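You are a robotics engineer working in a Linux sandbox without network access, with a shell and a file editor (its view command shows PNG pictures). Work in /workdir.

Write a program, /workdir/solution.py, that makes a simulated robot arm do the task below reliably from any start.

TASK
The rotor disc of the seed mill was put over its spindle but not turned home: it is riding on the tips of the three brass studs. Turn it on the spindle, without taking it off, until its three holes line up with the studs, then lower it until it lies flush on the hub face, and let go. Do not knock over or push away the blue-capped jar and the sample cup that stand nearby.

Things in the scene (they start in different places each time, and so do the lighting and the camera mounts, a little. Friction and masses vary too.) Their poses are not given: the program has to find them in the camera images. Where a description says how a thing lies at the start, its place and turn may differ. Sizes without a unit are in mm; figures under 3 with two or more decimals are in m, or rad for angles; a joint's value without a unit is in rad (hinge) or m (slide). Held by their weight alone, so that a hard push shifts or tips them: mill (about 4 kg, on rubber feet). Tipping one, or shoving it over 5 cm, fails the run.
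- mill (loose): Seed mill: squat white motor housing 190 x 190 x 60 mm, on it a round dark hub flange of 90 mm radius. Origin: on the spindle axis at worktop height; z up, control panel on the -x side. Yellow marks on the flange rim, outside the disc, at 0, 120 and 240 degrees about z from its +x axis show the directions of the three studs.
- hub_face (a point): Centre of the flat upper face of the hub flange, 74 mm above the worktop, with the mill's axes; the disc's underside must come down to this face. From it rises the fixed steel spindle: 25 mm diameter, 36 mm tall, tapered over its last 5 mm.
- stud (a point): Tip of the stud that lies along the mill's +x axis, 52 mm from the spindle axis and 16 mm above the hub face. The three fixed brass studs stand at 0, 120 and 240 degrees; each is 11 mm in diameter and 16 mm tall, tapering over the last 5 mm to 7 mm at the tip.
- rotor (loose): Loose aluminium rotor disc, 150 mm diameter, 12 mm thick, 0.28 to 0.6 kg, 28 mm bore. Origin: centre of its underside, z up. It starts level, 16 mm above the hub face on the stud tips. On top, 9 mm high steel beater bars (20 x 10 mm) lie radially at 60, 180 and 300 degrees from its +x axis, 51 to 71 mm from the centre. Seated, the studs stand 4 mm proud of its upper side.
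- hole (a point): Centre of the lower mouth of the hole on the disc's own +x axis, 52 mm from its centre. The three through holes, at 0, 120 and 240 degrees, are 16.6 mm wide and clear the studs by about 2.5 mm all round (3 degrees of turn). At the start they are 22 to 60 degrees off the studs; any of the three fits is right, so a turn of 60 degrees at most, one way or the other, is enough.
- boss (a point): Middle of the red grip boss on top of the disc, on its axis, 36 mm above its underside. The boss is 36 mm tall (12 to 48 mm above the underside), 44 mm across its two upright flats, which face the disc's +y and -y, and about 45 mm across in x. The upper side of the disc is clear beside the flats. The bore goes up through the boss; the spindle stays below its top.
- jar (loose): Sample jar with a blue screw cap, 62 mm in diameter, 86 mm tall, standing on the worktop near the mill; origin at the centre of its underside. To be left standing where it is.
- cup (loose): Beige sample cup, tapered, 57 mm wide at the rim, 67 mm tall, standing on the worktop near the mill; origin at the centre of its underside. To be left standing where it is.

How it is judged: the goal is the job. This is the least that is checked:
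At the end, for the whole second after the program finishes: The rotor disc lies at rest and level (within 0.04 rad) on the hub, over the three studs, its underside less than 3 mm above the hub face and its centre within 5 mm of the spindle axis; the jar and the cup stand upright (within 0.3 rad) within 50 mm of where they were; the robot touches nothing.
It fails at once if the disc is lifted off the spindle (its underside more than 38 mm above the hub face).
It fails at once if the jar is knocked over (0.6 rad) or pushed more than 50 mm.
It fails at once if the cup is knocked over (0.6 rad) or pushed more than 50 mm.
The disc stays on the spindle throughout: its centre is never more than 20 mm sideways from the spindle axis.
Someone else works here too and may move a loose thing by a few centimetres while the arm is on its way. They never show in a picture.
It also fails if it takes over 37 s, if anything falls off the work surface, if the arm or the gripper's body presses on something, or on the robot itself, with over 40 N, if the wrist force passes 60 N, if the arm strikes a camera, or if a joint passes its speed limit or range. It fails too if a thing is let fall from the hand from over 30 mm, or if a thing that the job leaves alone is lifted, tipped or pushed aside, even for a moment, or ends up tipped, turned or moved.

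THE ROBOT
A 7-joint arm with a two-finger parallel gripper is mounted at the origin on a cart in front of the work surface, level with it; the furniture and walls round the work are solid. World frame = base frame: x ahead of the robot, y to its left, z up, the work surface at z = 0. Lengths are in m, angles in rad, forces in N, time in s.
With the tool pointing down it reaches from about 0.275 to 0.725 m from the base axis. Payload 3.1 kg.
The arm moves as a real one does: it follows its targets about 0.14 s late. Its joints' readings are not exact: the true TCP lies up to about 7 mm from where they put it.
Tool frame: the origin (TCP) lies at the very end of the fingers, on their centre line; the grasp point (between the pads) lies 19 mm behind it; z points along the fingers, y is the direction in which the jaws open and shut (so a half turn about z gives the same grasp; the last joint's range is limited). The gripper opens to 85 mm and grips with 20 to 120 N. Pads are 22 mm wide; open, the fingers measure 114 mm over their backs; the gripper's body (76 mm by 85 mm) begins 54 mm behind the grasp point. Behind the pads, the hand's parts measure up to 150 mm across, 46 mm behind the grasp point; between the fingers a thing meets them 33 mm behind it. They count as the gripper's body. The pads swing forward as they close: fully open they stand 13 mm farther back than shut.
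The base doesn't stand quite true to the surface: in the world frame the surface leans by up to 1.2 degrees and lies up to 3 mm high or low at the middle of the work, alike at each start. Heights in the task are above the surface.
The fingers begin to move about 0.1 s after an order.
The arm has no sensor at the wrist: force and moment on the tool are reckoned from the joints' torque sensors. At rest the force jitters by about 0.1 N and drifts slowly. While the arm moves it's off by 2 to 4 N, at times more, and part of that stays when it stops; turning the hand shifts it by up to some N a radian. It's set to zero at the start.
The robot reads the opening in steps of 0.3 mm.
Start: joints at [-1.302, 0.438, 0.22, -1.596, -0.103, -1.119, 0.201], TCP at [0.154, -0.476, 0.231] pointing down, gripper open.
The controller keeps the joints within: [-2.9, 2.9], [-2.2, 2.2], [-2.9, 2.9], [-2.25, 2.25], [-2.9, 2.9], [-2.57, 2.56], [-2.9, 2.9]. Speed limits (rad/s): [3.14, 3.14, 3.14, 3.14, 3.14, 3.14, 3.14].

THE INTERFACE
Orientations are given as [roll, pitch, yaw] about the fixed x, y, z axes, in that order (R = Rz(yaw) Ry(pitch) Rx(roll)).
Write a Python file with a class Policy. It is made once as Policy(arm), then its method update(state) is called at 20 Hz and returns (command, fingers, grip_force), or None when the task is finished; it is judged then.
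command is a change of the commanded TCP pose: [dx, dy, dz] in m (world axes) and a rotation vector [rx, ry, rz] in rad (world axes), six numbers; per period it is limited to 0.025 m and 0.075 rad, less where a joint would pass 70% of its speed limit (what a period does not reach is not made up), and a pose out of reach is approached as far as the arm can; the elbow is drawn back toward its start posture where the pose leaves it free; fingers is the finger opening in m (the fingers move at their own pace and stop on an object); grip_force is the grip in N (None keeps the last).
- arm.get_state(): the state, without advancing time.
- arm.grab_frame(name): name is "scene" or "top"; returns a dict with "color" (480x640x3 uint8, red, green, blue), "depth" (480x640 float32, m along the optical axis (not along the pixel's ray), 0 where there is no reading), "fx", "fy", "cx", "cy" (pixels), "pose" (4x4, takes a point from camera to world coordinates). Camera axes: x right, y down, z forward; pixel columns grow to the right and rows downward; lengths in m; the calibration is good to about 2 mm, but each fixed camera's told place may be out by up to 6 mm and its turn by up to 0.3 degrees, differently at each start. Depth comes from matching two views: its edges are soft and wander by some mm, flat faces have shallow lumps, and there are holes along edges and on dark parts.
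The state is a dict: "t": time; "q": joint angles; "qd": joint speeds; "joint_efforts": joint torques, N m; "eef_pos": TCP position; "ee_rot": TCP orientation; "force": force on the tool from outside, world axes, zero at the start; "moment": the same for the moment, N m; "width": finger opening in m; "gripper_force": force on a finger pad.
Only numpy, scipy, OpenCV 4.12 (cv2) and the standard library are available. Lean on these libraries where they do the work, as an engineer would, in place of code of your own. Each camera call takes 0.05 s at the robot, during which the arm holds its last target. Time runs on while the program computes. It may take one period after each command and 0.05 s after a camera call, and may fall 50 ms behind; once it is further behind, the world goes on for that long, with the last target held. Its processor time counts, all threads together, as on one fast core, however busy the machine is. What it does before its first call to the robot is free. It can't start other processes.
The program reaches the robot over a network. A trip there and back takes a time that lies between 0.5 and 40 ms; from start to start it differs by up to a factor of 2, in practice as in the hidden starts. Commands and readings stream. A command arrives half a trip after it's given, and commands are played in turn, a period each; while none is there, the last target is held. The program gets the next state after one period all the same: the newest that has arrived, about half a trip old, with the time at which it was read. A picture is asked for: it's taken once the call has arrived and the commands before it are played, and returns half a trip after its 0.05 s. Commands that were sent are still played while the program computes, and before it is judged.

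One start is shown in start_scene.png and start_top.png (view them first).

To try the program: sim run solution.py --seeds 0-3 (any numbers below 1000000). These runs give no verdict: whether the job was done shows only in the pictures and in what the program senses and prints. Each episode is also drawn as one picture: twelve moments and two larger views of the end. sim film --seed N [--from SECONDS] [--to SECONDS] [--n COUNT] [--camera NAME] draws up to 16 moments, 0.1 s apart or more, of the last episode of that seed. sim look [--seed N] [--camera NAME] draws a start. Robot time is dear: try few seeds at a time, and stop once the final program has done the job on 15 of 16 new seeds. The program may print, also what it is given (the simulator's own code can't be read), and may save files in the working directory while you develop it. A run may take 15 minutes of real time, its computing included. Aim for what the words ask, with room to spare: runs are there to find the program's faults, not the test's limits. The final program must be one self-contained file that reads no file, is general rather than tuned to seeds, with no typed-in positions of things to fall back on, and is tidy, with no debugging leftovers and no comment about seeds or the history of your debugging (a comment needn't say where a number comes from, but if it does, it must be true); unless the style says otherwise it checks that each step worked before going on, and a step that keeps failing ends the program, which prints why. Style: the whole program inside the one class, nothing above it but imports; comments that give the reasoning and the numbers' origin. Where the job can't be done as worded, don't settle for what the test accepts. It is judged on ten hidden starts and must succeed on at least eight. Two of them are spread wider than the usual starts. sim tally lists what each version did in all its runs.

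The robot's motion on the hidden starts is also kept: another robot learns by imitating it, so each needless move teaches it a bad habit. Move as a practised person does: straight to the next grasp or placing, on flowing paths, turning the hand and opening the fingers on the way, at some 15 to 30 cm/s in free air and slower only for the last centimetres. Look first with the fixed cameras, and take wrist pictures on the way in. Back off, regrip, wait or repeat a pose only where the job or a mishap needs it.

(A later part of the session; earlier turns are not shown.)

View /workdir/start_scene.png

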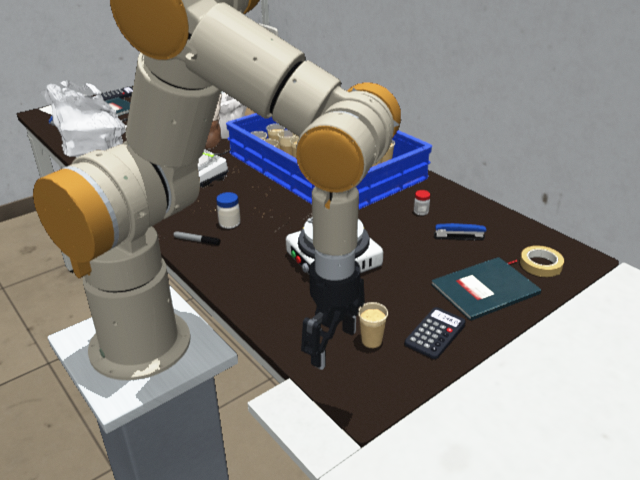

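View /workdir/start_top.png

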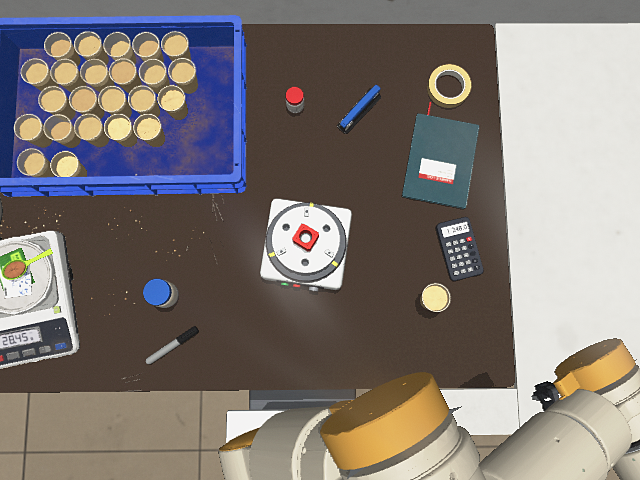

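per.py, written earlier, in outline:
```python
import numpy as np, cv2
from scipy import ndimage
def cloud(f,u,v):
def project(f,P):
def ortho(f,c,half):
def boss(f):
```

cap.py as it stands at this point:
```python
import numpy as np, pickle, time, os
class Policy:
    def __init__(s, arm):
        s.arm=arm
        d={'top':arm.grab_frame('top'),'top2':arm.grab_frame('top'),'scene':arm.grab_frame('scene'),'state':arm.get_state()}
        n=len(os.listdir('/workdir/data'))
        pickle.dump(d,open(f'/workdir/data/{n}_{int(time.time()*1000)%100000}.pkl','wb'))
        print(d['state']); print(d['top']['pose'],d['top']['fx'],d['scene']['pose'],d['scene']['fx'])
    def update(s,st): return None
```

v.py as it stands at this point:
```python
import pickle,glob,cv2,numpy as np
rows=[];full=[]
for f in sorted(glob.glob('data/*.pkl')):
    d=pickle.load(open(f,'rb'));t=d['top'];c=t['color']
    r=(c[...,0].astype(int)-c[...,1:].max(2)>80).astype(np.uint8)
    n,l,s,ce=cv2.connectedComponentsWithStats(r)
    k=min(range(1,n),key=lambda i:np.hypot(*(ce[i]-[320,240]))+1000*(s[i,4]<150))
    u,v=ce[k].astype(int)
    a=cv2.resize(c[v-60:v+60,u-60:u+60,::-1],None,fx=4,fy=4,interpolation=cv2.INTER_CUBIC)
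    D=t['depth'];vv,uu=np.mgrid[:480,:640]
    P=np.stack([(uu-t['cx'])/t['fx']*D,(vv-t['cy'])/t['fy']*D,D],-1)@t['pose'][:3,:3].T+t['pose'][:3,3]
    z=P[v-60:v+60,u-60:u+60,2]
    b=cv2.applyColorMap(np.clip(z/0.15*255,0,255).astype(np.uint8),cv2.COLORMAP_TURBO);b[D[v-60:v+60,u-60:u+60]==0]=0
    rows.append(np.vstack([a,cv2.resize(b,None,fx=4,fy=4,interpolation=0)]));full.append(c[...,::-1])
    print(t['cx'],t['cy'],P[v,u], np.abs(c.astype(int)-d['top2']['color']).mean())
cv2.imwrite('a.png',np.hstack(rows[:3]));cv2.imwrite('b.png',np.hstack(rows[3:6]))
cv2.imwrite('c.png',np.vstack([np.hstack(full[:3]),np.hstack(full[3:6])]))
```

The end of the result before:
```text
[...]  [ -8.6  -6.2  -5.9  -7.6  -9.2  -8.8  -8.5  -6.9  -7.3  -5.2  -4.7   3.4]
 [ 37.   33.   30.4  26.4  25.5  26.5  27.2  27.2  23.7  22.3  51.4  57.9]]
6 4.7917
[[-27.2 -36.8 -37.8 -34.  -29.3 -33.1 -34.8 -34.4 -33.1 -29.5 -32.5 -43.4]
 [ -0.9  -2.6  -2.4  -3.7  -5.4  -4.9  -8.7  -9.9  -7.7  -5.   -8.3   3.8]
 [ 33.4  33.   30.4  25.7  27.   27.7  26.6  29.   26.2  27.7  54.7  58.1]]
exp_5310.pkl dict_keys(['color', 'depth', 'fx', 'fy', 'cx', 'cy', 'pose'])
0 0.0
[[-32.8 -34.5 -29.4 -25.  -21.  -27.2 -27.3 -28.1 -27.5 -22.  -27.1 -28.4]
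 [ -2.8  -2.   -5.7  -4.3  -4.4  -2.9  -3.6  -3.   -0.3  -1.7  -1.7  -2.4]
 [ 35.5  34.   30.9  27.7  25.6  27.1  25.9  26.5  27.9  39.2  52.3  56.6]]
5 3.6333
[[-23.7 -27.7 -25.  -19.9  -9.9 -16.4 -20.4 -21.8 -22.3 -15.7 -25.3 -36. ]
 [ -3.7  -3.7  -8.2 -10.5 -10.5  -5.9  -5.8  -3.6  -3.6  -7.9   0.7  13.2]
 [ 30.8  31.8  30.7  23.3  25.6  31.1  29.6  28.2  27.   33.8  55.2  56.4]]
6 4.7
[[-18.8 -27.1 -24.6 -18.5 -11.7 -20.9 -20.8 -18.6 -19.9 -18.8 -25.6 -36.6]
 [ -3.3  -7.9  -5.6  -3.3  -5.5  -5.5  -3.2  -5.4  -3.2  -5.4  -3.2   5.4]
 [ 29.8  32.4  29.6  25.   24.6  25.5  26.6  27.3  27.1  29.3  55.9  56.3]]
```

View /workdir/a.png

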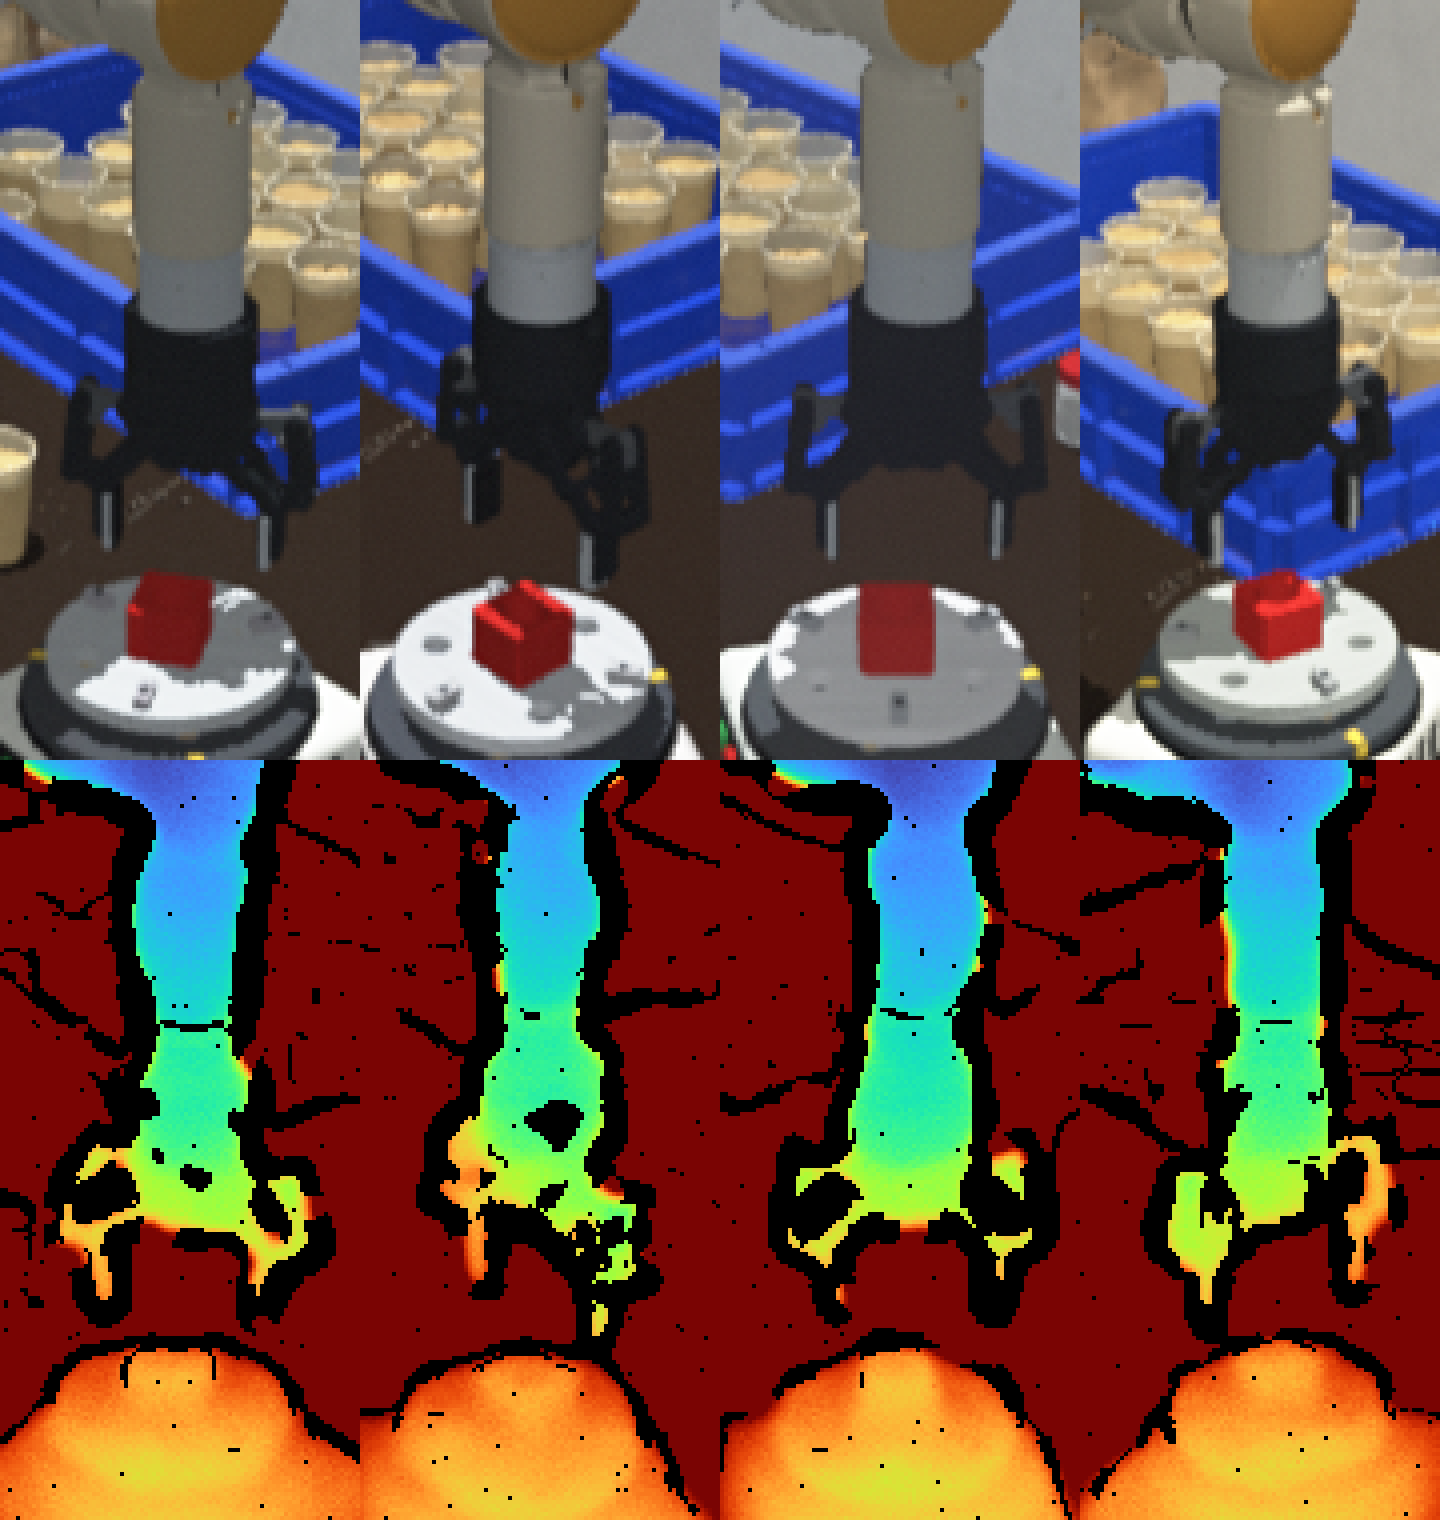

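```bash
cd /workdir; cat > sc.py <<'E'
import pickle,glob,cv2,numpy as np
from per import *
from scipy.spatial.transform import Rotation as Ro
np.set_printoptions(suppress=True,linewidth=200)
def sample(im,f,P):
    u,v=project(f,P);s=u.shape
    return cv2.remap(im,u.reshape(s[0],-1).astype('f4'),v.reshape(s[0],-1).astype('f4'),cv2.INTER_LINEAR).reshape(s+im.shape[2:])
def surf(f,P):
    u,v=project(f,P.reshape(-1,3));return cloud(f,u.round().astype(int),v.round().astype(int))
def hand(f,st,r,h0=.165):
    p=st['eef_pos'];up=-Ro.from_euler('xyz',st['ee_rot']).as_matrix()[:,2];eye=f['pose'][:3,3]
    side=np.cross(up,p-eye);side/=np.linalg.norm(side);away=np.cross(side,up)
    g=f['color'].mean(2,dtype='f4');g=np.log(g+10)
    a=np.linspace(-1.5,1.5,25)[:,None];ring=np.sin(a)*side-np.cos(a)*away
    s,h=np.mgrid[-20:20.1:.5,-25:25.1:.5]*1e-3
    C=(p+h0*up+s.reshape(-1,1)*side+h.reshape(-1,1)*up)[:,None]
    sc=(sample(g,f,C+(r-.003)*ring)-sample(g,f,C+(r+.003)*ring)).mean(1)
    k=sc.argmax();c=C[k,0]
    S,H=np.mgrid[-12:13:2,60:135:2]*1e-3
    Q=surf(f,c+S[...,None]*side+H[...,None]*up-.03*away)
    d=np.median((Q-c)@away)+.03
    ray=c-eye;c=c+ray*d/(ray@away)
    return sc[k],np.array([away,side,up])@(c-p),c-p-h0*up
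def bos(f,c):
    col=f['color'].astype('f4');d=col[...,0]-col[...,1:].max(2)
    u,v=map(int,project(f,c+[0,0,.018]));w=np.zeros_like(d,bool);w[v-20:v+20,u-25:u+25]=1
    core=w&(col[...,0]>1.8*col[...,1:].max(2)+15)
    m=(d>.5*np.median(d[core]))&(cv2.dilate(core.astype('u1'),np.ones((3,3)))>0)
    v,u=np.nonzero(m);eye=f['pose'][:3,3]
    ray=f['pose'][:3,:3]@[(u.mean()-f['cx'])/f['fx'],(v.mean()-f['cy'])/f['fy'],1]
    z=c[2];az=np.arctan2(-ray[1],-ray[0])
    for _ in range(3):
        b=eye+ray*(z+.018-eye[2])/ray[2]
        a,r=np.mgrid[-1.4:1.41:.05,.036:.061:.004];a=a+az
        z=np.median(surf(f,b+np.stack([r*np.cos(a),r*np.sin(a),0*r-.018],-1))[:,2])
    b=eye+ray*(z+.018-eye[2])/ray[2]-[0,0,.018]
    y=np.clip((col[...,:2].min(2)-col[...,2])/(col.sum(2)+30)-.08,0,None)
    a=np.radians(np.arange(0,360,.5))[:,None];r=np.array([.08,.083,.086,.089,.09]);zz=np.array([0,0,0,-.002,-.005])-.028
    pr=sample(y,f,b+np.stack([r*np.cos(a),r*np.sin(a),0*a+zz],-1)).mean(1)
    l,n=ndimage.label(pr>.01)
    ms=[(float(np.average(a[l==i,0],weights=pr[l==i])),pr[l==i].sum()) for i in range(1,n+1)]
    return b,m.sum()*(np.linalg.norm(b-eye)/f['fx'])**2*1e6,ms,az
if __name__=='__main__':
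  for n in sorted(glob.glob('exp_*.pkl')):
    log,fr=pickle.load(open(n,'rb'));o=locate(fr[0][2]);c=o['c'];print(n,c)
    print(' r',[round(float(hand(fr[5][3],fr[5][1],r)[0]),2) for r in np.arange(.028,.037,.001)])
    for j in (0,4,5,6):
        F=fr[j];h=hand(F[3],F[1],.0315);print(j,h[0].round(2),(h[1]*1e3).round(1),end=' ')
        if j:
            b,A,ms,az=bos(F[3],c);print('boss-top',((b-c)*1e3).round(1),'corr',((b-c-h[2])*1e3).round(1),int(A),[(round(np.degrees(np.angle(np.exp(1j*(a-az))))),round(float(np.degrees(np.angle(np.exp(3j*(a-o['xa']-o['turn'])))/3)),1),round(float(w),1)) for a,w in ms],end='')
        print()
E
python3 sc.py
```

```text
exp_4361.pkl [ 0.4361585  -0.08854591  0.1005271 ]
 r [0.76, 0.78, 0.77, 0.75, 0.69, 0.59, 0.47, 0.37, 0.38]
0 0.81 [ -2.2   0.  178.6] 
4 0.72 [ 17.6  -1.  174.9] boss-top [-2.   4.8  2.1] corr [-13.4  -8.5  -7.9] 2559 [(-109, -1.1, 1.3), (12, 0.3, 1.7)]
5 0.73 [ -0.   -0.5 176. ] boss-top [-2.9  3.8  3.2] corr [-3.2  4.2 -7.8] 2530 [(-109, -0.8, 1.3), (12, 0.4, 1.7)]
6 0.74 [ -0.5  -2.  176.7] boss-top [-3.   3.7  3.2] corr [-4.2  5.3 -8.5] 2535 [(-109, -1.0, 1.3), (12, 0.4, 1.7)]
exp_4452.pkl [ 0.44524404 -0.18628889  0.1065189 ]
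 r [0.97, 0.97, 0.94, 0.9, 0.8, 0.66, 0.52, 0.44, 0.45]
0 1.13 [  2.1   4.  176.5] 
4 0.87 [ 21.5   1.  174.8] boss-top [-2.2 10.  -6. ] corr [-15.3  -7.1 -15.9] 2835 [(-13, 0.5, 1.5), (108, 1.4, 1.5)]
5 0.85 [  6.7   3.  176.3] boss-top [-1.2 11.2 -7. ] corr [ -3.2   4.1 -18.3] 2837 [(-13, 0.5, 1.5), (108, 1.3, 1.4)]
6 0.89 [  6.6   2.5 176.1] boss-top [-3.4  8.4 -4.9] corr [ -5.7   1.8 -16. ] 2788 [(-13, 0.4, 1.5), (109, 1.8, 1.5)]
exp_5263.pkl [ 0.52638456 -0.19705194  0.10392497]
 r [0.75, 0.77, 0.77, 0.74, 0.66, 0.55, 0.42, 0.37, 0.37]
0 0.81 [ -2.8  -1.5 181.9] 
4 0.67 [ 17.4  -8.6 179.7] boss-top [-2.1 -0.8  2.6] corr [-20.2  -7.5 -12.3] 2401 [(-15, -0.2, 1.3), (108, 2.8, 1.6)]
5 0.71 [ -2.3  -5.  182.1] boss-top [-1.3 -0.1  2. ] corr [ -3.2   5.1 -15.1] 2450 [(-15, -0.3, 1.3), (108, 2.7, 1.7)]
6 0.71 [ -2.9  -6.  182.9] boss-top [0.1 1.3 0.7] corr [ -2.2   7.6 -17.2] 2452 [(-15, -0.3, 1.4), (108, 2.6, 1.7)]
exp_5310.pkl [ 0.5310944  -0.02827267  0.10039073]
 r [0.7, 0.72, 0.72, 0.7, 0.64, 0.54, 0.43, 0.36, 0.37]
0 0.95 [  2.8  -3.  175.5] 
4 0.62 [ 31.2  -5.6 174.5] boss-top [15.4  6.3 -3.1] corr [ -8.6 -14.6 -12.5] 2637 [(-85, -0.3, 2.0), (35, 0.0, 1.7)]
5 0.68 [  9.   -5.5 176.2] boss-top [13.1  3.3 -1. ] corr [  3.1  -0.3 -12.2] 2591 [(-86, -0.6, 1.9), (35, -0.0, 1.7)]
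6 0.65 [ 10.   -5.  175.5] boss-top [13.   2.8 -0.9] corr [  2.7  -1.9 -11.3] 2602 [(-86, -0.8, 2.0), (35, -0.1, 1.7)]
```

```bash
cd /workdir; cat > lag.py <<'E'
import pickle,glob,numpy as np
from scipy.optimize import least_squares
for n in sorted(glob.glob('exp_*.pkl')):
    log,fr=pickle.load(open(n,'rb'))
    t=np.array([l[1]['t'] for l in log]);m=np.array([l[1]['eef_pos'] for l in log]);p=np.array([l[2] for l in log])
    t,m,p=t[1:],m[1:],p[1:]
    # step i is issued just before state i (a period earlier)
    dp=np.diff(np.vstack([log[0][1]['eef_pos'],p]),axis=0)
    def r(x):
        a=np.clip(t[:,None]-t[None]+.05-x[0],0,None);return (log[0][1]['eef_pos']+(1-np.exp(-a/x[1]))@dp+x[2:]-m).ravel()
    o=least_squares(r,[.06,.1,0,0,0]);print(o.x.round(4),o.fun.std(),np.diff(t)[:25].round(3))
print((o.fun.reshape(-1,3)*1e3).round(1)[-45:].T)
E
python3 lag.py
```

```text
[ 1.594e-01  3.810e-02  1.000e-04 -2.600e-03  1.900e-03] 0.0008264001997705598 [0.05  0.05  0.05  0.05  0.05  0.05  0.05  0.05  0.05  0.05  0.05  0.05
 0.05  0.05  0.05  0.05  0.05  0.05  0.05  0.217 0.05  0.05  0.05  0.05
 0.05 ]
[ 0.1987  0.0014  0.0004 -0.0027  0.002 ] 0.0008918413144858373 [0.05  0.05  0.05  0.05  0.05  0.05  0.05  0.05  0.05  0.05  0.05  0.05
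 0.05  0.05  0.05  0.05  0.05  0.05  0.05  0.208 0.05  0.05  0.05  0.05
 0.05 ]
[ 1.987e-01  2.600e-03  1.000e-04 -3.000e-03  1.900e-03] 0.0010136062577991091 [0.05  0.05  0.05  0.05  0.05  0.05  0.05  0.05  0.05  0.05  0.05  0.05
 0.05  0.05  0.05  0.05  0.05  0.05  0.05  0.233 0.05  0.05  0.05  0.05
 0.05 ]
[ 1.639e-01  3.550e-02  1.000e-04 -2.800e-03  2.200e-03] 0.0010562278627460208 [0.05  0.05  0.05  0.05  0.05  0.05  0.05  0.05  0.05  0.05  0.05  0.05
 0.05  0.05  0.05  0.05  0.05  0.05  0.05  0.225 0.05  0.05  0.05  0.05
 0.05 ]
[[ 2.8  1.1  1.7  1.3  0.5 -0.6 -0.7  0.2  0.9  0.1  0.6  0.5  0.1 -0.
   0.1  0.9  1.2  0.6  0.6  0.1 -0.5 -0.6 -0.3 -0.  -0.1 -0.3 -0.5 -0.5
  -0.5 -0.4 -0.1  0.1 -1.6 -2.6 -2.  -0.9 -0.2  0.2  0.5  0.5  0.5  0.4
   0.2 -0.1 -0.1]
 [-0.9 -1.7  0.   1.   1.3  1.3  1.1  0.7  1.   0.7  2.4  2.9  2.7  2.3
   2.1  1.8  2.1  2.1  2.8  2.2  1.1  0.3 -0.  -0.2 -0.7 -1.1 -1.2  0.8
   0.8  0.9  1.1  1.3  1.2  0.8  0.4  0.1 -0.3 -0.6 -0.9 -0.8 -0.5 -0.3
  -0.2 -0.1  0. ]
 [-1.4 -1.2 -1.2 -1.3 -1.3 -1.3 -1.3 -0.7 -0.6 -0.6 -0.8 -1.  -1.  -0.8
  -0.6  0.1  0.1 -0.1 -0.4 -0.4 -0.2  0.2  0.5  0.7  0.7  0.6  0.4  0.
   0.1  0.2  0.2 -0.1 -0.7 -0.9 -0.3  0.5  1.   1.3  1.3  1.1  0.8  0.6
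   0.4  0.2  0.1]]
```

```bash
cd /workdir; cat > solution.py <<'E'
from collections import deque
from types import SimpleNamespace

import cv2
import numpy as np
from scipy import ndimage
from scipy.spatial.transform import Rotation


class Policy:
    """Turns the rotor disc on its spindle until it fits the studs, and seats it.

    The top camera gives the disc's place, its flats and the turn it needs. Once the arm
    hides the mill from above, the scene camera sees the wrist and the boss in one picture,
    which cancels the errors of the camera mount and of the joint readings. What error is
    left is taken up by yielding to the sideways force from the spindle.

    The job is a generator that yields one step [dx, dy, dz, dyaw] a period. A disc's
    `centre` is always the centre of its upper face.
    """

    class Mishap(Exception):
        """A step did not work; the message says why."""

    DT = 0.05
    THIRD = 2 * np.pi / 3
    UP = np.array([0.0, 0.0, 1.0])

    # From the task's description.
    DISC_Z = 0.102          # upper face when riding: hub 74 + studs 16 + disc 12 mm
    DROP = 0.016            # from the stud tips down to the hub face
    DISC_THICKNESS = 0.012
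    HOLE_CIRCLE = 0.052
    HOLE_RADIUS = 0.0083
    BOSS_HEIGHT = 0.036
    BOSS_WIDTH = 0.044

    # Measured in scene pictures of the wrist: the rim where its grey collar meets the
    # black gripper, and how far the link above it reads in front of the tool axis.
    COLLAR_RADIUS = 0.0295
    COLLAR_HEIGHT = 0.178
    LINK_FRONT = 0.027

    OPENING = 0.072         # 14 mm to spare each side, and inside the beater bars
    GRASP_HEIGHT = 0.012    # finger ends above the disc: the pads cover 2/3 of the boss
    LOOK_HEIGHT = 0.065     # from here up the fingers don't hide the boss from the side
    LIFT = 0.003            # frees the disc from the studs; 22 mm would be off the spindle
    SPEED = 0.28
    ACCEL = 0.9
    YAW_LENGTH = 0.2        # m of travel worth 1 rad: SPEED is then 1.4 of the 1.5 rad/s allowed
    ATTEMPTS = 3

    def __init__(self, arm):
        self.arm = arm
        self.state = None
        self.fingers = self.OPENING
        self.grip = 20.0
        self.sent = deque(maxlen=6)         # (time, step) of the latest commands
        self.forces = deque(maxlen=4)       # the latest force readings
        self.tare = np.zeros(3)
        self.velocity = np.zeros(4)
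        self.job = self.run()

    def update(self, state):
        self.state = state
        self.forces.append(np.array(state["force"]))
        step = next(self.job, None)
        if step is None:
            return None
        self.sent.append((self.state["t"], step))
        return np.r_[step[:3], 0.0, 0.0, step[3]], self.fingers, self.grip

    # ---------------------------------------------------------------- the job

    def run(self):
        home = self.pose()
        for _ in range(self.ATTEMPTS):
            try:
                disc = self.see_from_top(self.picture("top"))
                if disc is None:
                    raise self.Mishap("the top camera does not show the disc and its marks")
                yield from self.approach(disc)
                yield from self.grasp()
                yield from self.turn_and_seat(disc)
                yield from self.let_go()
                self.check_seated(disc)
                print("Done: the disc is seated on the hub.")
                return
            except self.Mishap as mishap:
                print(f"Mishap: {mishap}.")
                yield from self.let_go()
                yield from self.clear_the_view(home)
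        print(f"Giving up after {self.ATTEMPTS} attempts.")

    def approach(self, disc):
        """One arc from wherever the hand is down to the boss, looking twice on the way."""
        yaw = self.choose_yaw(disc)
        cruise_z = max(self.pose()[2], disc.centre[2] + self.LOOK_HEIGHT)
        top_due, side_looks, aimed = True, 0, False
        deadline = self.state["t"] + 8.0
        while self.state["t"] < deadline:
            pose = self.pose()
            yaw += self.wrap(disc.yaw - yaw, np.pi)
            distance = np.linalg.norm(disc.centre[:2] - pose[:2])
            left = max(distance, self.YAW_LENGTH * abs(self.wrap(yaw - pose[3])))

            if top_due and distance < 0.30:
                # Last chance from above (the arm hides the mill from about 0.22 m on):
                # someone may have moved the mill since the first look.
                top_due = False
                frame = yield from self.picture_on_the_move("top")
                vars(disc).update(vars(self.see_from_top(frame) or disc))
                continue
            if not aimed and left < 0.012:
                side_looks += 1
                if side_looks > 4:
                    raise self.Mishap("the scene camera does not show the boss under the hand")
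                aimed = self.aim_from_side(disc, self.picture("scene"))
                self.tare = np.mean(self.forces, axis=0)
                continue

            if aimed:
                # A funnel: the fingers pass the top of the boss only when centred on it.
                height = min(self.LOOK_HEIGHT, self.GRASP_HEIGHT + 5 * max(0.0, left - 0.006))
                if self.force()[2] > 12.0:
                    raise self.Mishap("a finger met something on the way down")
            else:
                height = self.LOOK_HEIGHT + 0.7 * left
            goal = np.r_[disc.centre[:2], min(cruise_z, disc.centre[2] + height), yaw]
            if aimed and pose[2] < disc.centre[2] + self.GRASP_HEIGHT + 0.004 and left < 0.006:
                return
            yield self.step_toward(goal, climb=0.12)
        raise self.Mishap("the hand did not reach the boss")

    def choose_yaw(self, disc):
        """Of the two grasps on the flats, the nearer one that leaves the wrist room to turn."""
        x, y, _, now = self.pose()
        swing = self.wrap(np.arctan2(disc.centre[1], disc.centre[0]) - np.arctan2(y, x))
        options = self.wrap(disc.yaw - now, np.pi) + np.pi * np.array([-1, 0, 1])
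        # Pointing down, the last joint turns with the base's swing and against the yaw.
        wrist = self.state["q"][6] + swing - options
        reach = np.maximum(abs(wrist), abs(wrist - disc.turn))
        return now + options[np.argmin(abs(options) + 100 * np.maximum(0.0, reach - 2.45))]

    def grasp(self):
        """Close lightly, letting the boss centre the hand, and only then grip firmly."""
        self.velocity[:] = 0.0
        self.tare = np.mean(self.forces, axis=0)
        self.fingers, self.grip = 0.0, 20.0
        for _ in range(40):
            yield self.give_way()
            if self.state["gripper_force"] > 8.0 and self.holding():
                self.grip = 50.0
                return
            if self.state["width"] < self.BOSS_WIDTH - 0.008:
                break
        raise self.Mishap(f"the fingers closed to {1000 * self.state['width']:.0f} mm, not on the flats")

    def turn_and_seat(self, disc):
        start = self.pose(ahead=True)
        angle = self.wrap(disc.stud_yaw - start[3] - self.wrap(disc.yaw - start[3], np.pi) * 0
                          + (start[3] - disc.yaw - self.wrap(start[3] - disc.yaw, np.pi)), self.THIRD)
        angle = disc.turn + self.wrap(angle - disc.turn, self.THIRD)
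        n = int((0.7 + abs(angle)) / self.DT)
        for i in range(n):
            dz = self.LIFT * (self.ease((i + 1) / 6) - self.ease(i / 6))
            dyaw = angle * (self.ease((i + 1) / n) - self.ease(i / n))
            yield self.give_way() + [0, 0, dz, dyaw]
        for i in range(60):
            push = self.force()[2]
            dz = -np.clip((10 - push) * 0.0001, -0.001, 0.001)
            yield self.give_way() + [0, 0, dz, 0]
            if push > 8 and i > 30: break

    def let_go(self):
        self.fingers = self.OPENING
        for _ in range(20):
            if self.state["width"] > self.BOSS_WIDTH + 0.010:
                break
            yield np.zeros(4)
        self.velocity[:] = 0.0
        goal = self.pose(ahead=True)
        goal[2] = max(goal[2], self.DISC_Z + self.LOOK_HEIGHT + 0.015)
        yield from self.move_to(goal)

    def check_seated(self, disc):
        seen = self.see_from_side(self.picture("scene"), disc.side_centre - self.DROP * self.UP)
        print(seen.centre - disc.side_centre)

    def clear_the_view(self, home):
        yield from self.move_to(home)

    # ---------------------------------------------------------------- motion

    @staticmethod
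    def wrap(angle, period=2 * np.pi):
        return (angle + period / 2) % period - period / 2

    @staticmethod
    def ease(x):
        x = np.clip(x, 0.0, 1.0)
        return x * x * (3 - 2 * x)

    def pose(self, ahead=False):
        """[x, y, z, yaw] as read or, with `ahead`, once the commands under way are played."""
        pose = np.r_[self.state["eef_pos"], self.state["ee_rot"][2]]
        if ahead:
            # In logged moves a command showed in the readings about 0.2 s after it was given.
            for t, step in self.sent:
                pose += step * np.clip((0.22 - (self.state["t"] - t)) / self.DT, 0.0, 1.0)
        return pose

    def force(self):
        return np.mean(list(self.forces)[-2:], axis=0) - self.tare

    def holding(self):
        return abs(self.state["width"] - self.BOSS_WIDTH) < 0.004

    def step_toward(self, goal, climb=0.2):
        """The next step to a goal that may shift; travel and turn end together."""
        scale = np.array([1.0, 1.0, 1.0, self.YAW_LENGTH])
        error = goal - self.pose(ahead=True)
        error[3] = self.wrap(error[3])
        error *= scale
        wanted = np.zeros(4)
        for axes, size, top in (([0, 1, 3], max(np.hypot(*error[:2]), abs(error[3])), self.SPEED),
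                                ([2], abs(error[2]), climb)):
            speed = min(top, np.sqrt(self.ACCEL * size), 7.0 * size)
            wanted[axes] = error[axes] * speed / max(size, 1e-9)
        change = wanted - self.velocity * scale
        size = max(np.linalg.norm(change[:3]), abs(change[3]), 1e-9)
        self.velocity += change * min(1.0, self.ACCEL * self.DT / size) / scale
        return self.velocity * self.DT

    def move_to(self, goal):
        for _ in range(100):
            error = goal - self.pose()
            if np.linalg.norm(error[:3]) < 0.005 and abs(self.wrap(error[3])) < 0.05:
                break
            yield self.step_toward(goal)
        self.velocity[:] = 0.0

    def give_way(self):
        """A sideways step along the force on the hand, beyond the reading's 3 N of doubt."""
        force = self.force()[:2]
        size = max(np.linalg.norm(force), 1e-9)
        step = min(0.001, 3e-5 * max(0.0, size - 3.0))
        return np.r_[force / size * step, 0.0, 0.0]

    # ---------------------------------------------------------------- pictures

    def picture(self, name):
        frame = self.arm.grab_frame(name)
        self.state = self.arm.get_state()
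        return frame

    def picture_on_the_move(self, name):
        """The target stands still for some two periods during a picture. Longer steps just
        before and after make up for that, so that the hand keeps its pace."""
        stride = self.velocity * self.DT * [1.6, 1.6, 1.0, 1.0]
        yield stride
        frame = self.picture(name)
        yield stride
        return frame

    @staticmethod
    def project(frame, points):
        p = (points - frame["pose"][:3, 3]) @ frame["pose"][:3, :3]
        return (p[..., 0] / p[..., 2] * frame["fx"] + frame["cx"],
                p[..., 1] / p[..., 2] * frame["fy"] + frame["cy"])

    @staticmethod
    def rays(frame, u, v):
        """World directions through pixels, scaled to unit depth."""
        local = np.stack([(u - frame["cx"]) / frame["fx"], (v - frame["cy"]) / frame["fy"],
                          np.ones(np.shape(u))], axis=-1)
        return local @ frame["pose"][:3, :3].T

    @staticmethod
    def around(centre, radius, angle):
        """Points on level circles about a centre (radius and angle broadcast)."""
        xy = radius * np.exp(1j * angle)
        return centre + np.stack([xy.real, xy.imag, np.zeros(xy.shape)], axis=-1)

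    def sample(self, frame, image, points):
        """The image's values at a two-dimensional array of world points."""
        u, v = self.project(frame, points)
        return cv2.remap(image, u.astype(np.float32), v.astype(np.float32), cv2.INTER_LINEAR)

    def surface(self, frame, u, v):
        """World points that the depth picture holds at these pixels."""
        rows, columns = frame["depth"].shape
        u = np.clip(np.rint(u), 0, columns - 1).astype(int).ravel()
        v = np.clip(np.rint(v), 0, rows - 1).astype(int).ravel()
        depth = frame["depth"][v, u]
        return (frame["pose"][:3, 3] + self.rays(frame, u, v) * depth[:, None])[depth > 0]

    def disc_height(self, frame, centre, angles):
        """Height of the disc's upper face, read between the boss and the rim."""
        ring = self.around(centre, np.arange(0.038, 0.061, 0.004), angles[:, None])
        points = self.surface(frame, *self.project(frame, ring))
        return np.median(points[:, 2]) if len(points) > 30 else centre[2]

    @staticmethod
    def redness(color):
        """(mask of red pixels, red's lead over the other channels); shade keeps the ratio."""
        red = color[..., 0].astype(np.float32)
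        other = np.maximum(color[..., 1], color[..., 2]).astype(np.float32)
        return red > 1.8 * other + 15, red - other

    def red_blobs(self, frame):
        """(pixel mask, place) of the red things as high as the boss, largest first. The height
        rules out the mill's red button, the red lid and the book's label."""
        mask = self.redness(frame["color"])[0].astype(np.uint8)
        count, labels, stats, _ = cv2.connectedComponentsWithStats(mask)
        for label in sorted(range(1, count), key=lambda k: -stats[k, cv2.CC_STAT_AREA]):
            u, v, width, height, area = stats[label]
            if not 80 < area < 1500:
                continue
            rows, columns = np.nonzero(labels[v:v + height, u:u + width] == label)
            points = self.surface(frame, columns + u, rows + v)
            if len(points) > 30:
                place = np.median(points, axis=0)
                if abs(place[2] - self.DISC_Z - self.BOSS_HEIGHT / 2) < 0.03:
                    yield labels == label, place

    def mark_angles(self, frame, centre, drop):
        """Directions of the yellow marks on the flange, which lies `drop` under the centre."""
        angles = np.radians(np.arange(0.0, 360.0, 0.5))
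        ring = self.around(centre - drop * self.UP, np.arange(0.080, 0.091, 0.002), angles[:, None])
        color = self.sample(frame, frame["color"], ring).astype(np.float32)
        yellow = (color[..., :2].min(axis=2) - color[..., 2]) / (color.sum(axis=2) + 30)
        profile = np.maximum(yellow - 0.08, 0.0).mean(axis=1)
        first = np.argmin(profile)          # start in a gap, so that no mark is cut in two
        profile, angles = np.roll(profile, -first), np.roll(angles, -first)
        labels, count = ndimage.label(profile > 0.01)
        runs = [labels == k for k in range(1, count + 1)]
        # A mark is about 6 degrees wide; the arm's orange caps are far wider.
        return np.array([np.angle(profile[run] @ np.exp(1j * angles[run]))
                         for run in runs if 5 <= run.sum() <= 28])

    def find_holes(self, frame, centre):
        """The three holes as complex offsets from `centre`, or None. They are found by their
        round edges, since a shadow on the disc can be nearly as dark as a hole."""
        grid = np.arange(-80, 81) * 0.001
        plane = grid + 1j * grid[:, None]
        color = self.sample(frame, frame["color"], self.around(centre, abs(plane), np.angle(plane)))
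        shade = cv2.GaussianBlur(np.log(color.mean(axis=2, dtype=np.float32) + 10), (0, 0), 1.0)
        gy, gx = np.gradient(shade)
        size = np.sqrt(gx ** 2 + gy ** 2 + 0.06 ** 2)
        patch = plane[67:94, 67:94]
        rim = np.exp(-0.5 * ((abs(patch) - self.HOLE_RADIUS) / 0.001) ** 2)
        kernel = rim / rim.sum() * np.exp(1j * np.angle(patch))
        votes = (cv2.filter2D(gx / size, -1, np.float32(kernel.real))
                 + cv2.filter2D(gy / size, -1, np.float32(kernel.imag)))
        votes[abs(abs(plane) - self.HOLE_CIRCLE) > 0.012] = 0.0
        holes = []
        for _ in range(3):
            best = votes.max()
            if best < 0.3:
                return None
            apart = abs(plane - plane.flat[votes.argmax()])
            holes.append(np.average(plane, weights=np.maximum(votes - 0.6 * best, 0) * (apart < 0.005)))
            votes[apart < 0.04] = 0.0
        holes = np.array(holes)
        return holes if np.all(abs(abs(holes - holes.mean()) - self.HOLE_CIRCLE) < 0.002) else None

    def see_from_top(self, frame):
        """The disc's centre and yaw, the studs' yaw and the shortest turn; None if hidden."""
        for _, place in self.red_blobs(frame):
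            centre = place - 0.027 * self.UP    # soft depth reads the boss's top 9 mm low
            centre[2] = self.disc_height(frame, centre, np.linspace(0, 2 * np.pi, 90))
            holes = self.find_holes(frame, centre)
            if holes is None:
                continue
            centre[:2] += holes.mean().real, holes.mean().imag
            hole_yaws = np.angle(np.sum((holes - holes.mean()) ** 3)) / 3 + self.THIRD * np.arange(3)

            marks = self.mark_angles(frame, centre, self.DISC_THICKNESS + self.DROP)
            stud_yaw = np.angle(np.exp(3j * marks).sum()) / 3
            if len(marks) < 2 or abs(self.wrap(marks - stud_yaw, self.THIRD)).max() > 0.04:
                continue

            # Only the hole on the disc's x axis lies square to the boss; the others are 30 degrees off.
            radii, angles = np.arange(0.023, 0.031, 0.001), np.linspace(0, 2 * np.pi, 120, endpoint=False)
            ring = self.around(centre + self.BOSS_HEIGHT * self.UP, radii, angles[:, None])
            corners = self.redness(self.sample(frame, frame["color"], ring))[0].sum(axis=1)
            yaw = hole_yaws[np.argmin(np.cos(4 * (hole_yaws[:, None] - angles)) @ corners)]
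            return SimpleNamespace(centre=centre, yaw=yaw, stud_yaw=stud_yaw,
                                   turn=self.wrap(stud_yaw - yaw, self.THIRD))
        return None

    def see_from_side(self, frame, near):
        """The disc's centre and the marks that face the scene camera; None if hidden."""
        mask = next((mask for mask, place in self.red_blobs(frame)
                     if np.linalg.norm(place[:2] - near[:2]) < 0.12), None)
        if mask is None:
            return None
        # The boss is symmetric, so the middle of its outline lies on the ray to its own middle.
        lead = self.redness(frame["color"])[1]
        grown = cv2.dilate(mask.astype(np.uint8), np.ones((3, 3), np.uint8)) > 0
        v, u = np.nonzero(grown & (lead > 0.5 * np.median(lead[mask])))
        outline = cv2.moments(cv2.convexHull(np.c_[u, v].astype(np.int32)))
        eye = frame["pose"][:3, 3]
        ray = self.rays(frame, outline["m10"] / outline["m00"], outline["m01"] / outline["m00"])
        facing = np.arctan2(-ray[1], -ray[0])
        middle = self.BOSS_HEIGHT / 2
        height = near[2]
        for _ in range(3):
            centre = eye + ray * (height + middle - eye[2]) / ray[2] - middle * self.UP
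            height = self.disc_height(frame, centre, facing + np.linspace(-1.4, 1.4, 57))
        marks = self.mark_angles(frame, centre, self.DISC_THICKNESS + self.DROP)
        return SimpleNamespace(centre=centre, marks=marks[abs(self.wrap(marks - facing)) < 1.3])

    def hand_error(self, frame):
        """Where the scene camera sees the tool axis, less where the joints put it (x, y)."""
        eye = frame["pose"][:3, 3]
        axis = -Rotation.from_euler("xyz", self.state["ee_rot"]).as_matrix()[:, 2]
        told = self.state["eef_pos"] + self.COLLAR_HEIGHT * axis
        side = np.cross(axis, told - eye)
        side /= np.linalg.norm(side)
        away = np.cross(side, axis)

        # Slide the near half of the collar's rim over the picture: light inside, dark outside.
        shade = np.log(frame["color"].mean(axis=2, dtype=np.float32) + 10)
        angles = np.linspace(-1.5, 1.5, 17)[:, None]
        arc = np.sin(angles) * side - np.cos(angles) * away
        across, along = np.mgrid[-22:23, -22:23].reshape(2, -1, 1) * 0.001
        places = (told + across * side + along * axis)[:, None]
        contrast = (self.sample(frame, shade, places + (self.COLLAR_RADIUS - 0.003) * arc)
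                    - self.sample(frame, shade, places + (self.COLLAR_RADIUS + 0.003) * arc)).mean(axis=1)
        if contrast.max() < 0.35:
            return None
        collar = places[contrast.argmax(), 0]

        # The range comes from the plain link above the collar; the black gripper reads badly.
        across, along = np.mgrid[-12:13:2, 46:122:2].reshape(2, -1, 1) * 0.001
        strip = collar + across * side + along * axis - self.LINK_FRONT * away
        points = self.surface(frame, *self.project(frame, strip))
        if len(points) < 50:
            return None
        farther = np.median((points - collar) @ away) + self.LINK_FRONT
        error = collar + (collar - eye) * farther / ((collar - eye) @ away) - told
        return error[:2] if np.linalg.norm(error[:2]) < 0.03 else None

    def aim_from_side(self, disc, frame):
        """Correct the disc's pose from a scene picture. True if the hand may now go down."""
        seen = self.see_from_side(frame, disc.centre)
        if seen is None:
            return False
        error = self.hand_error(frame)
        place = seen.centre[:2] - (0.0 if error is None else error)
        shift = np.linalg.norm(place - disc.centre[:2])
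        disc.centre = np.r_[place, np.mean([disc.centre[2], seen.centre[2], self.DISC_Z])]
        disc.side_centre = seen.centre
        if len(seen.marks):
            # The top view is the better protractor, unless the mill has been turned since.
            turned = np.mean(self.wrap(seen.marks - disc.stud_yaw, self.THIRD))
            if abs(turned) > 0.03:
                disc.yaw += turned
                disc.stud_yaw += turned
        # After a shift this large the picture was taken from the wrong place: look again.
        return shift < 0.018
E
cat > dev.py <<'E'
import sys
src=open('/workdir/solution.py').read().replace('class Policy:','class Base:')
src+='''
import pickle,os,time
class Policy(Base):
    def __init__(s,arm):
        super().__init__(arm);s.L=[];s.F=[];s.N=[];s.cpu=0
    def phase(s):
        g=s.job;n='-'
        if g.gi_yieldfrom is not None:
            g=g.gi_yieldfrom;n=g.gi_code.co_name
            if g.gi_yieldfrom is not None:n+='/'+g.gi_yieldfrom.gi_code.co_name
        return n
    def picture(s,name):
        t=s.state['t'];f=super().picture(name);s.F.append((name,t,s.state,f));return f
    def see_from_top(s,f):
        t=time.process_time();d=super().see_from_top(f)
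        print(' top t=%.2f'%s.state['t'],d and (d.centre.round(4),np.degrees([d.yaw,d.stud_yaw,d.turn]).round(1)),'cpu %.3f'%(time.process_time()-t));return d
    def hand_error(s,f):
        e=super().hand_error(f);s.he=e;return e
    def aim_from_side(s,d,f):
        t=time.process_time();c=d.centre.copy();y=d.stud_yaw;s.he=None;r=super().aim_from_side(d,f);t=time.process_time()-t
        print(' side t=%.2f'%s.state['t'],r,'shift',((d.centre-c)*1e3).round(1),'turned %.1f'%np.degrees(d.stud_yaw-y),'hand',None if s.he is None else (s.he*1e3).round(1),'at',((s.state['eef_pos']-d.centre)*1e3).round(0),'cpu %.3f'%t);s.d=d;return r
    def update(s,st):
        r=super().update(st);s.L.append((s.phase() if r is not None else 'end',st,r,s.tare.copy()))
        if r is None:
            os.makedirs('/workdir/logs',exist_ok=True)
            n='/workdir/logs/%d_%04d.pkl'%(time.time(),s.L[0][1]['force'][0]*0+getattr(s,'d',SimpleNamespace(centre=[0])).centre[0]*1e4)
            pickle.dump((s.L,s.F,vars(s.d) if hasattr(s,'d') else None),open(n,'wb'));print(' log',n)
        return r
'''
open('/workdir/devsol.py','w').write(src)
E
cat > off.py <<'E'
import pickle,glob,time,numpy as np
from solution import Policy
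np.set_printoptions(suppress=True)
P=Policy(None)
for n in sorted(glob.glob('data/*.pkl')):
    t=time.time();d=P.see_from_top(pickle.load(open(n,'rb'))['top']);print(d.centre.round(4),np.degrees([d.yaw,d.turn]).round(2),round(time.time()-t,3))
for n in sorted(glob.glob('exp_*.pkl')):
    log,fr=pickle.load(open(n,'rb'));print([P.see_from_top(F[2]) is not None for F in fr])
    for j in(5,6):
        d=P.see_from_top(fr[0][2]);c=d.centre.copy();P.state=fr[j][1];t=time.time();r=P.aim_from_side(d,fr[j][3]);t=time.time()-t
        print(r,((d.centre-c)*1e3).round(1),np.degrees(P.wrap(P.see_from_side(fr[j][3],c).marks-d.stud_yaw,P.THIRD)).round(1),round(t,3))
E
python3 off.py
```

```text
[ 0.5264 -0.1971  0.1041] [48.91 42.97] 0.039
[ 0.4451 -0.1866  0.1066] [  3.49 -26.95] 0.03
[ 0.5308 -0.0283  0.1008] [ 78.83 -53.1 ] 0.031
[ 0.4362 -0.0886  0.1002] [ 39.5  -34.76] 0.033
[ 0.4433 -0.0286  0.0976] [ 13.91 -26.45] 0.028
[ 0.5883 -0.1282  0.0993] [ 11.47 -35.82] 0.029
[True, True, True, False, False, False, False]
True [-1.7  7.1  1.9] [0.3] 0.036
True [-2.1  8.3  1.8] [0.3] 0.026
[True, True, True, False, False, False, False]
True [-1.6  7.8 -3.9] [0.6] 0.018
True [-3.2  4.3 -3.2] [0.5] 0.018
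[True, True, True, False, False, False, False]
True [-1.   7.9 -0.2] [0.1] 0.025
True [ 0.5 10.8 -0.6] [0.] 0.027
[True, True, True, False, False, False, False]
True [ 5.4  1.3 -0.1] [-0.5] 0.017
True [ 5.1  0.7 -0.1] [-0.5] 0.018
```

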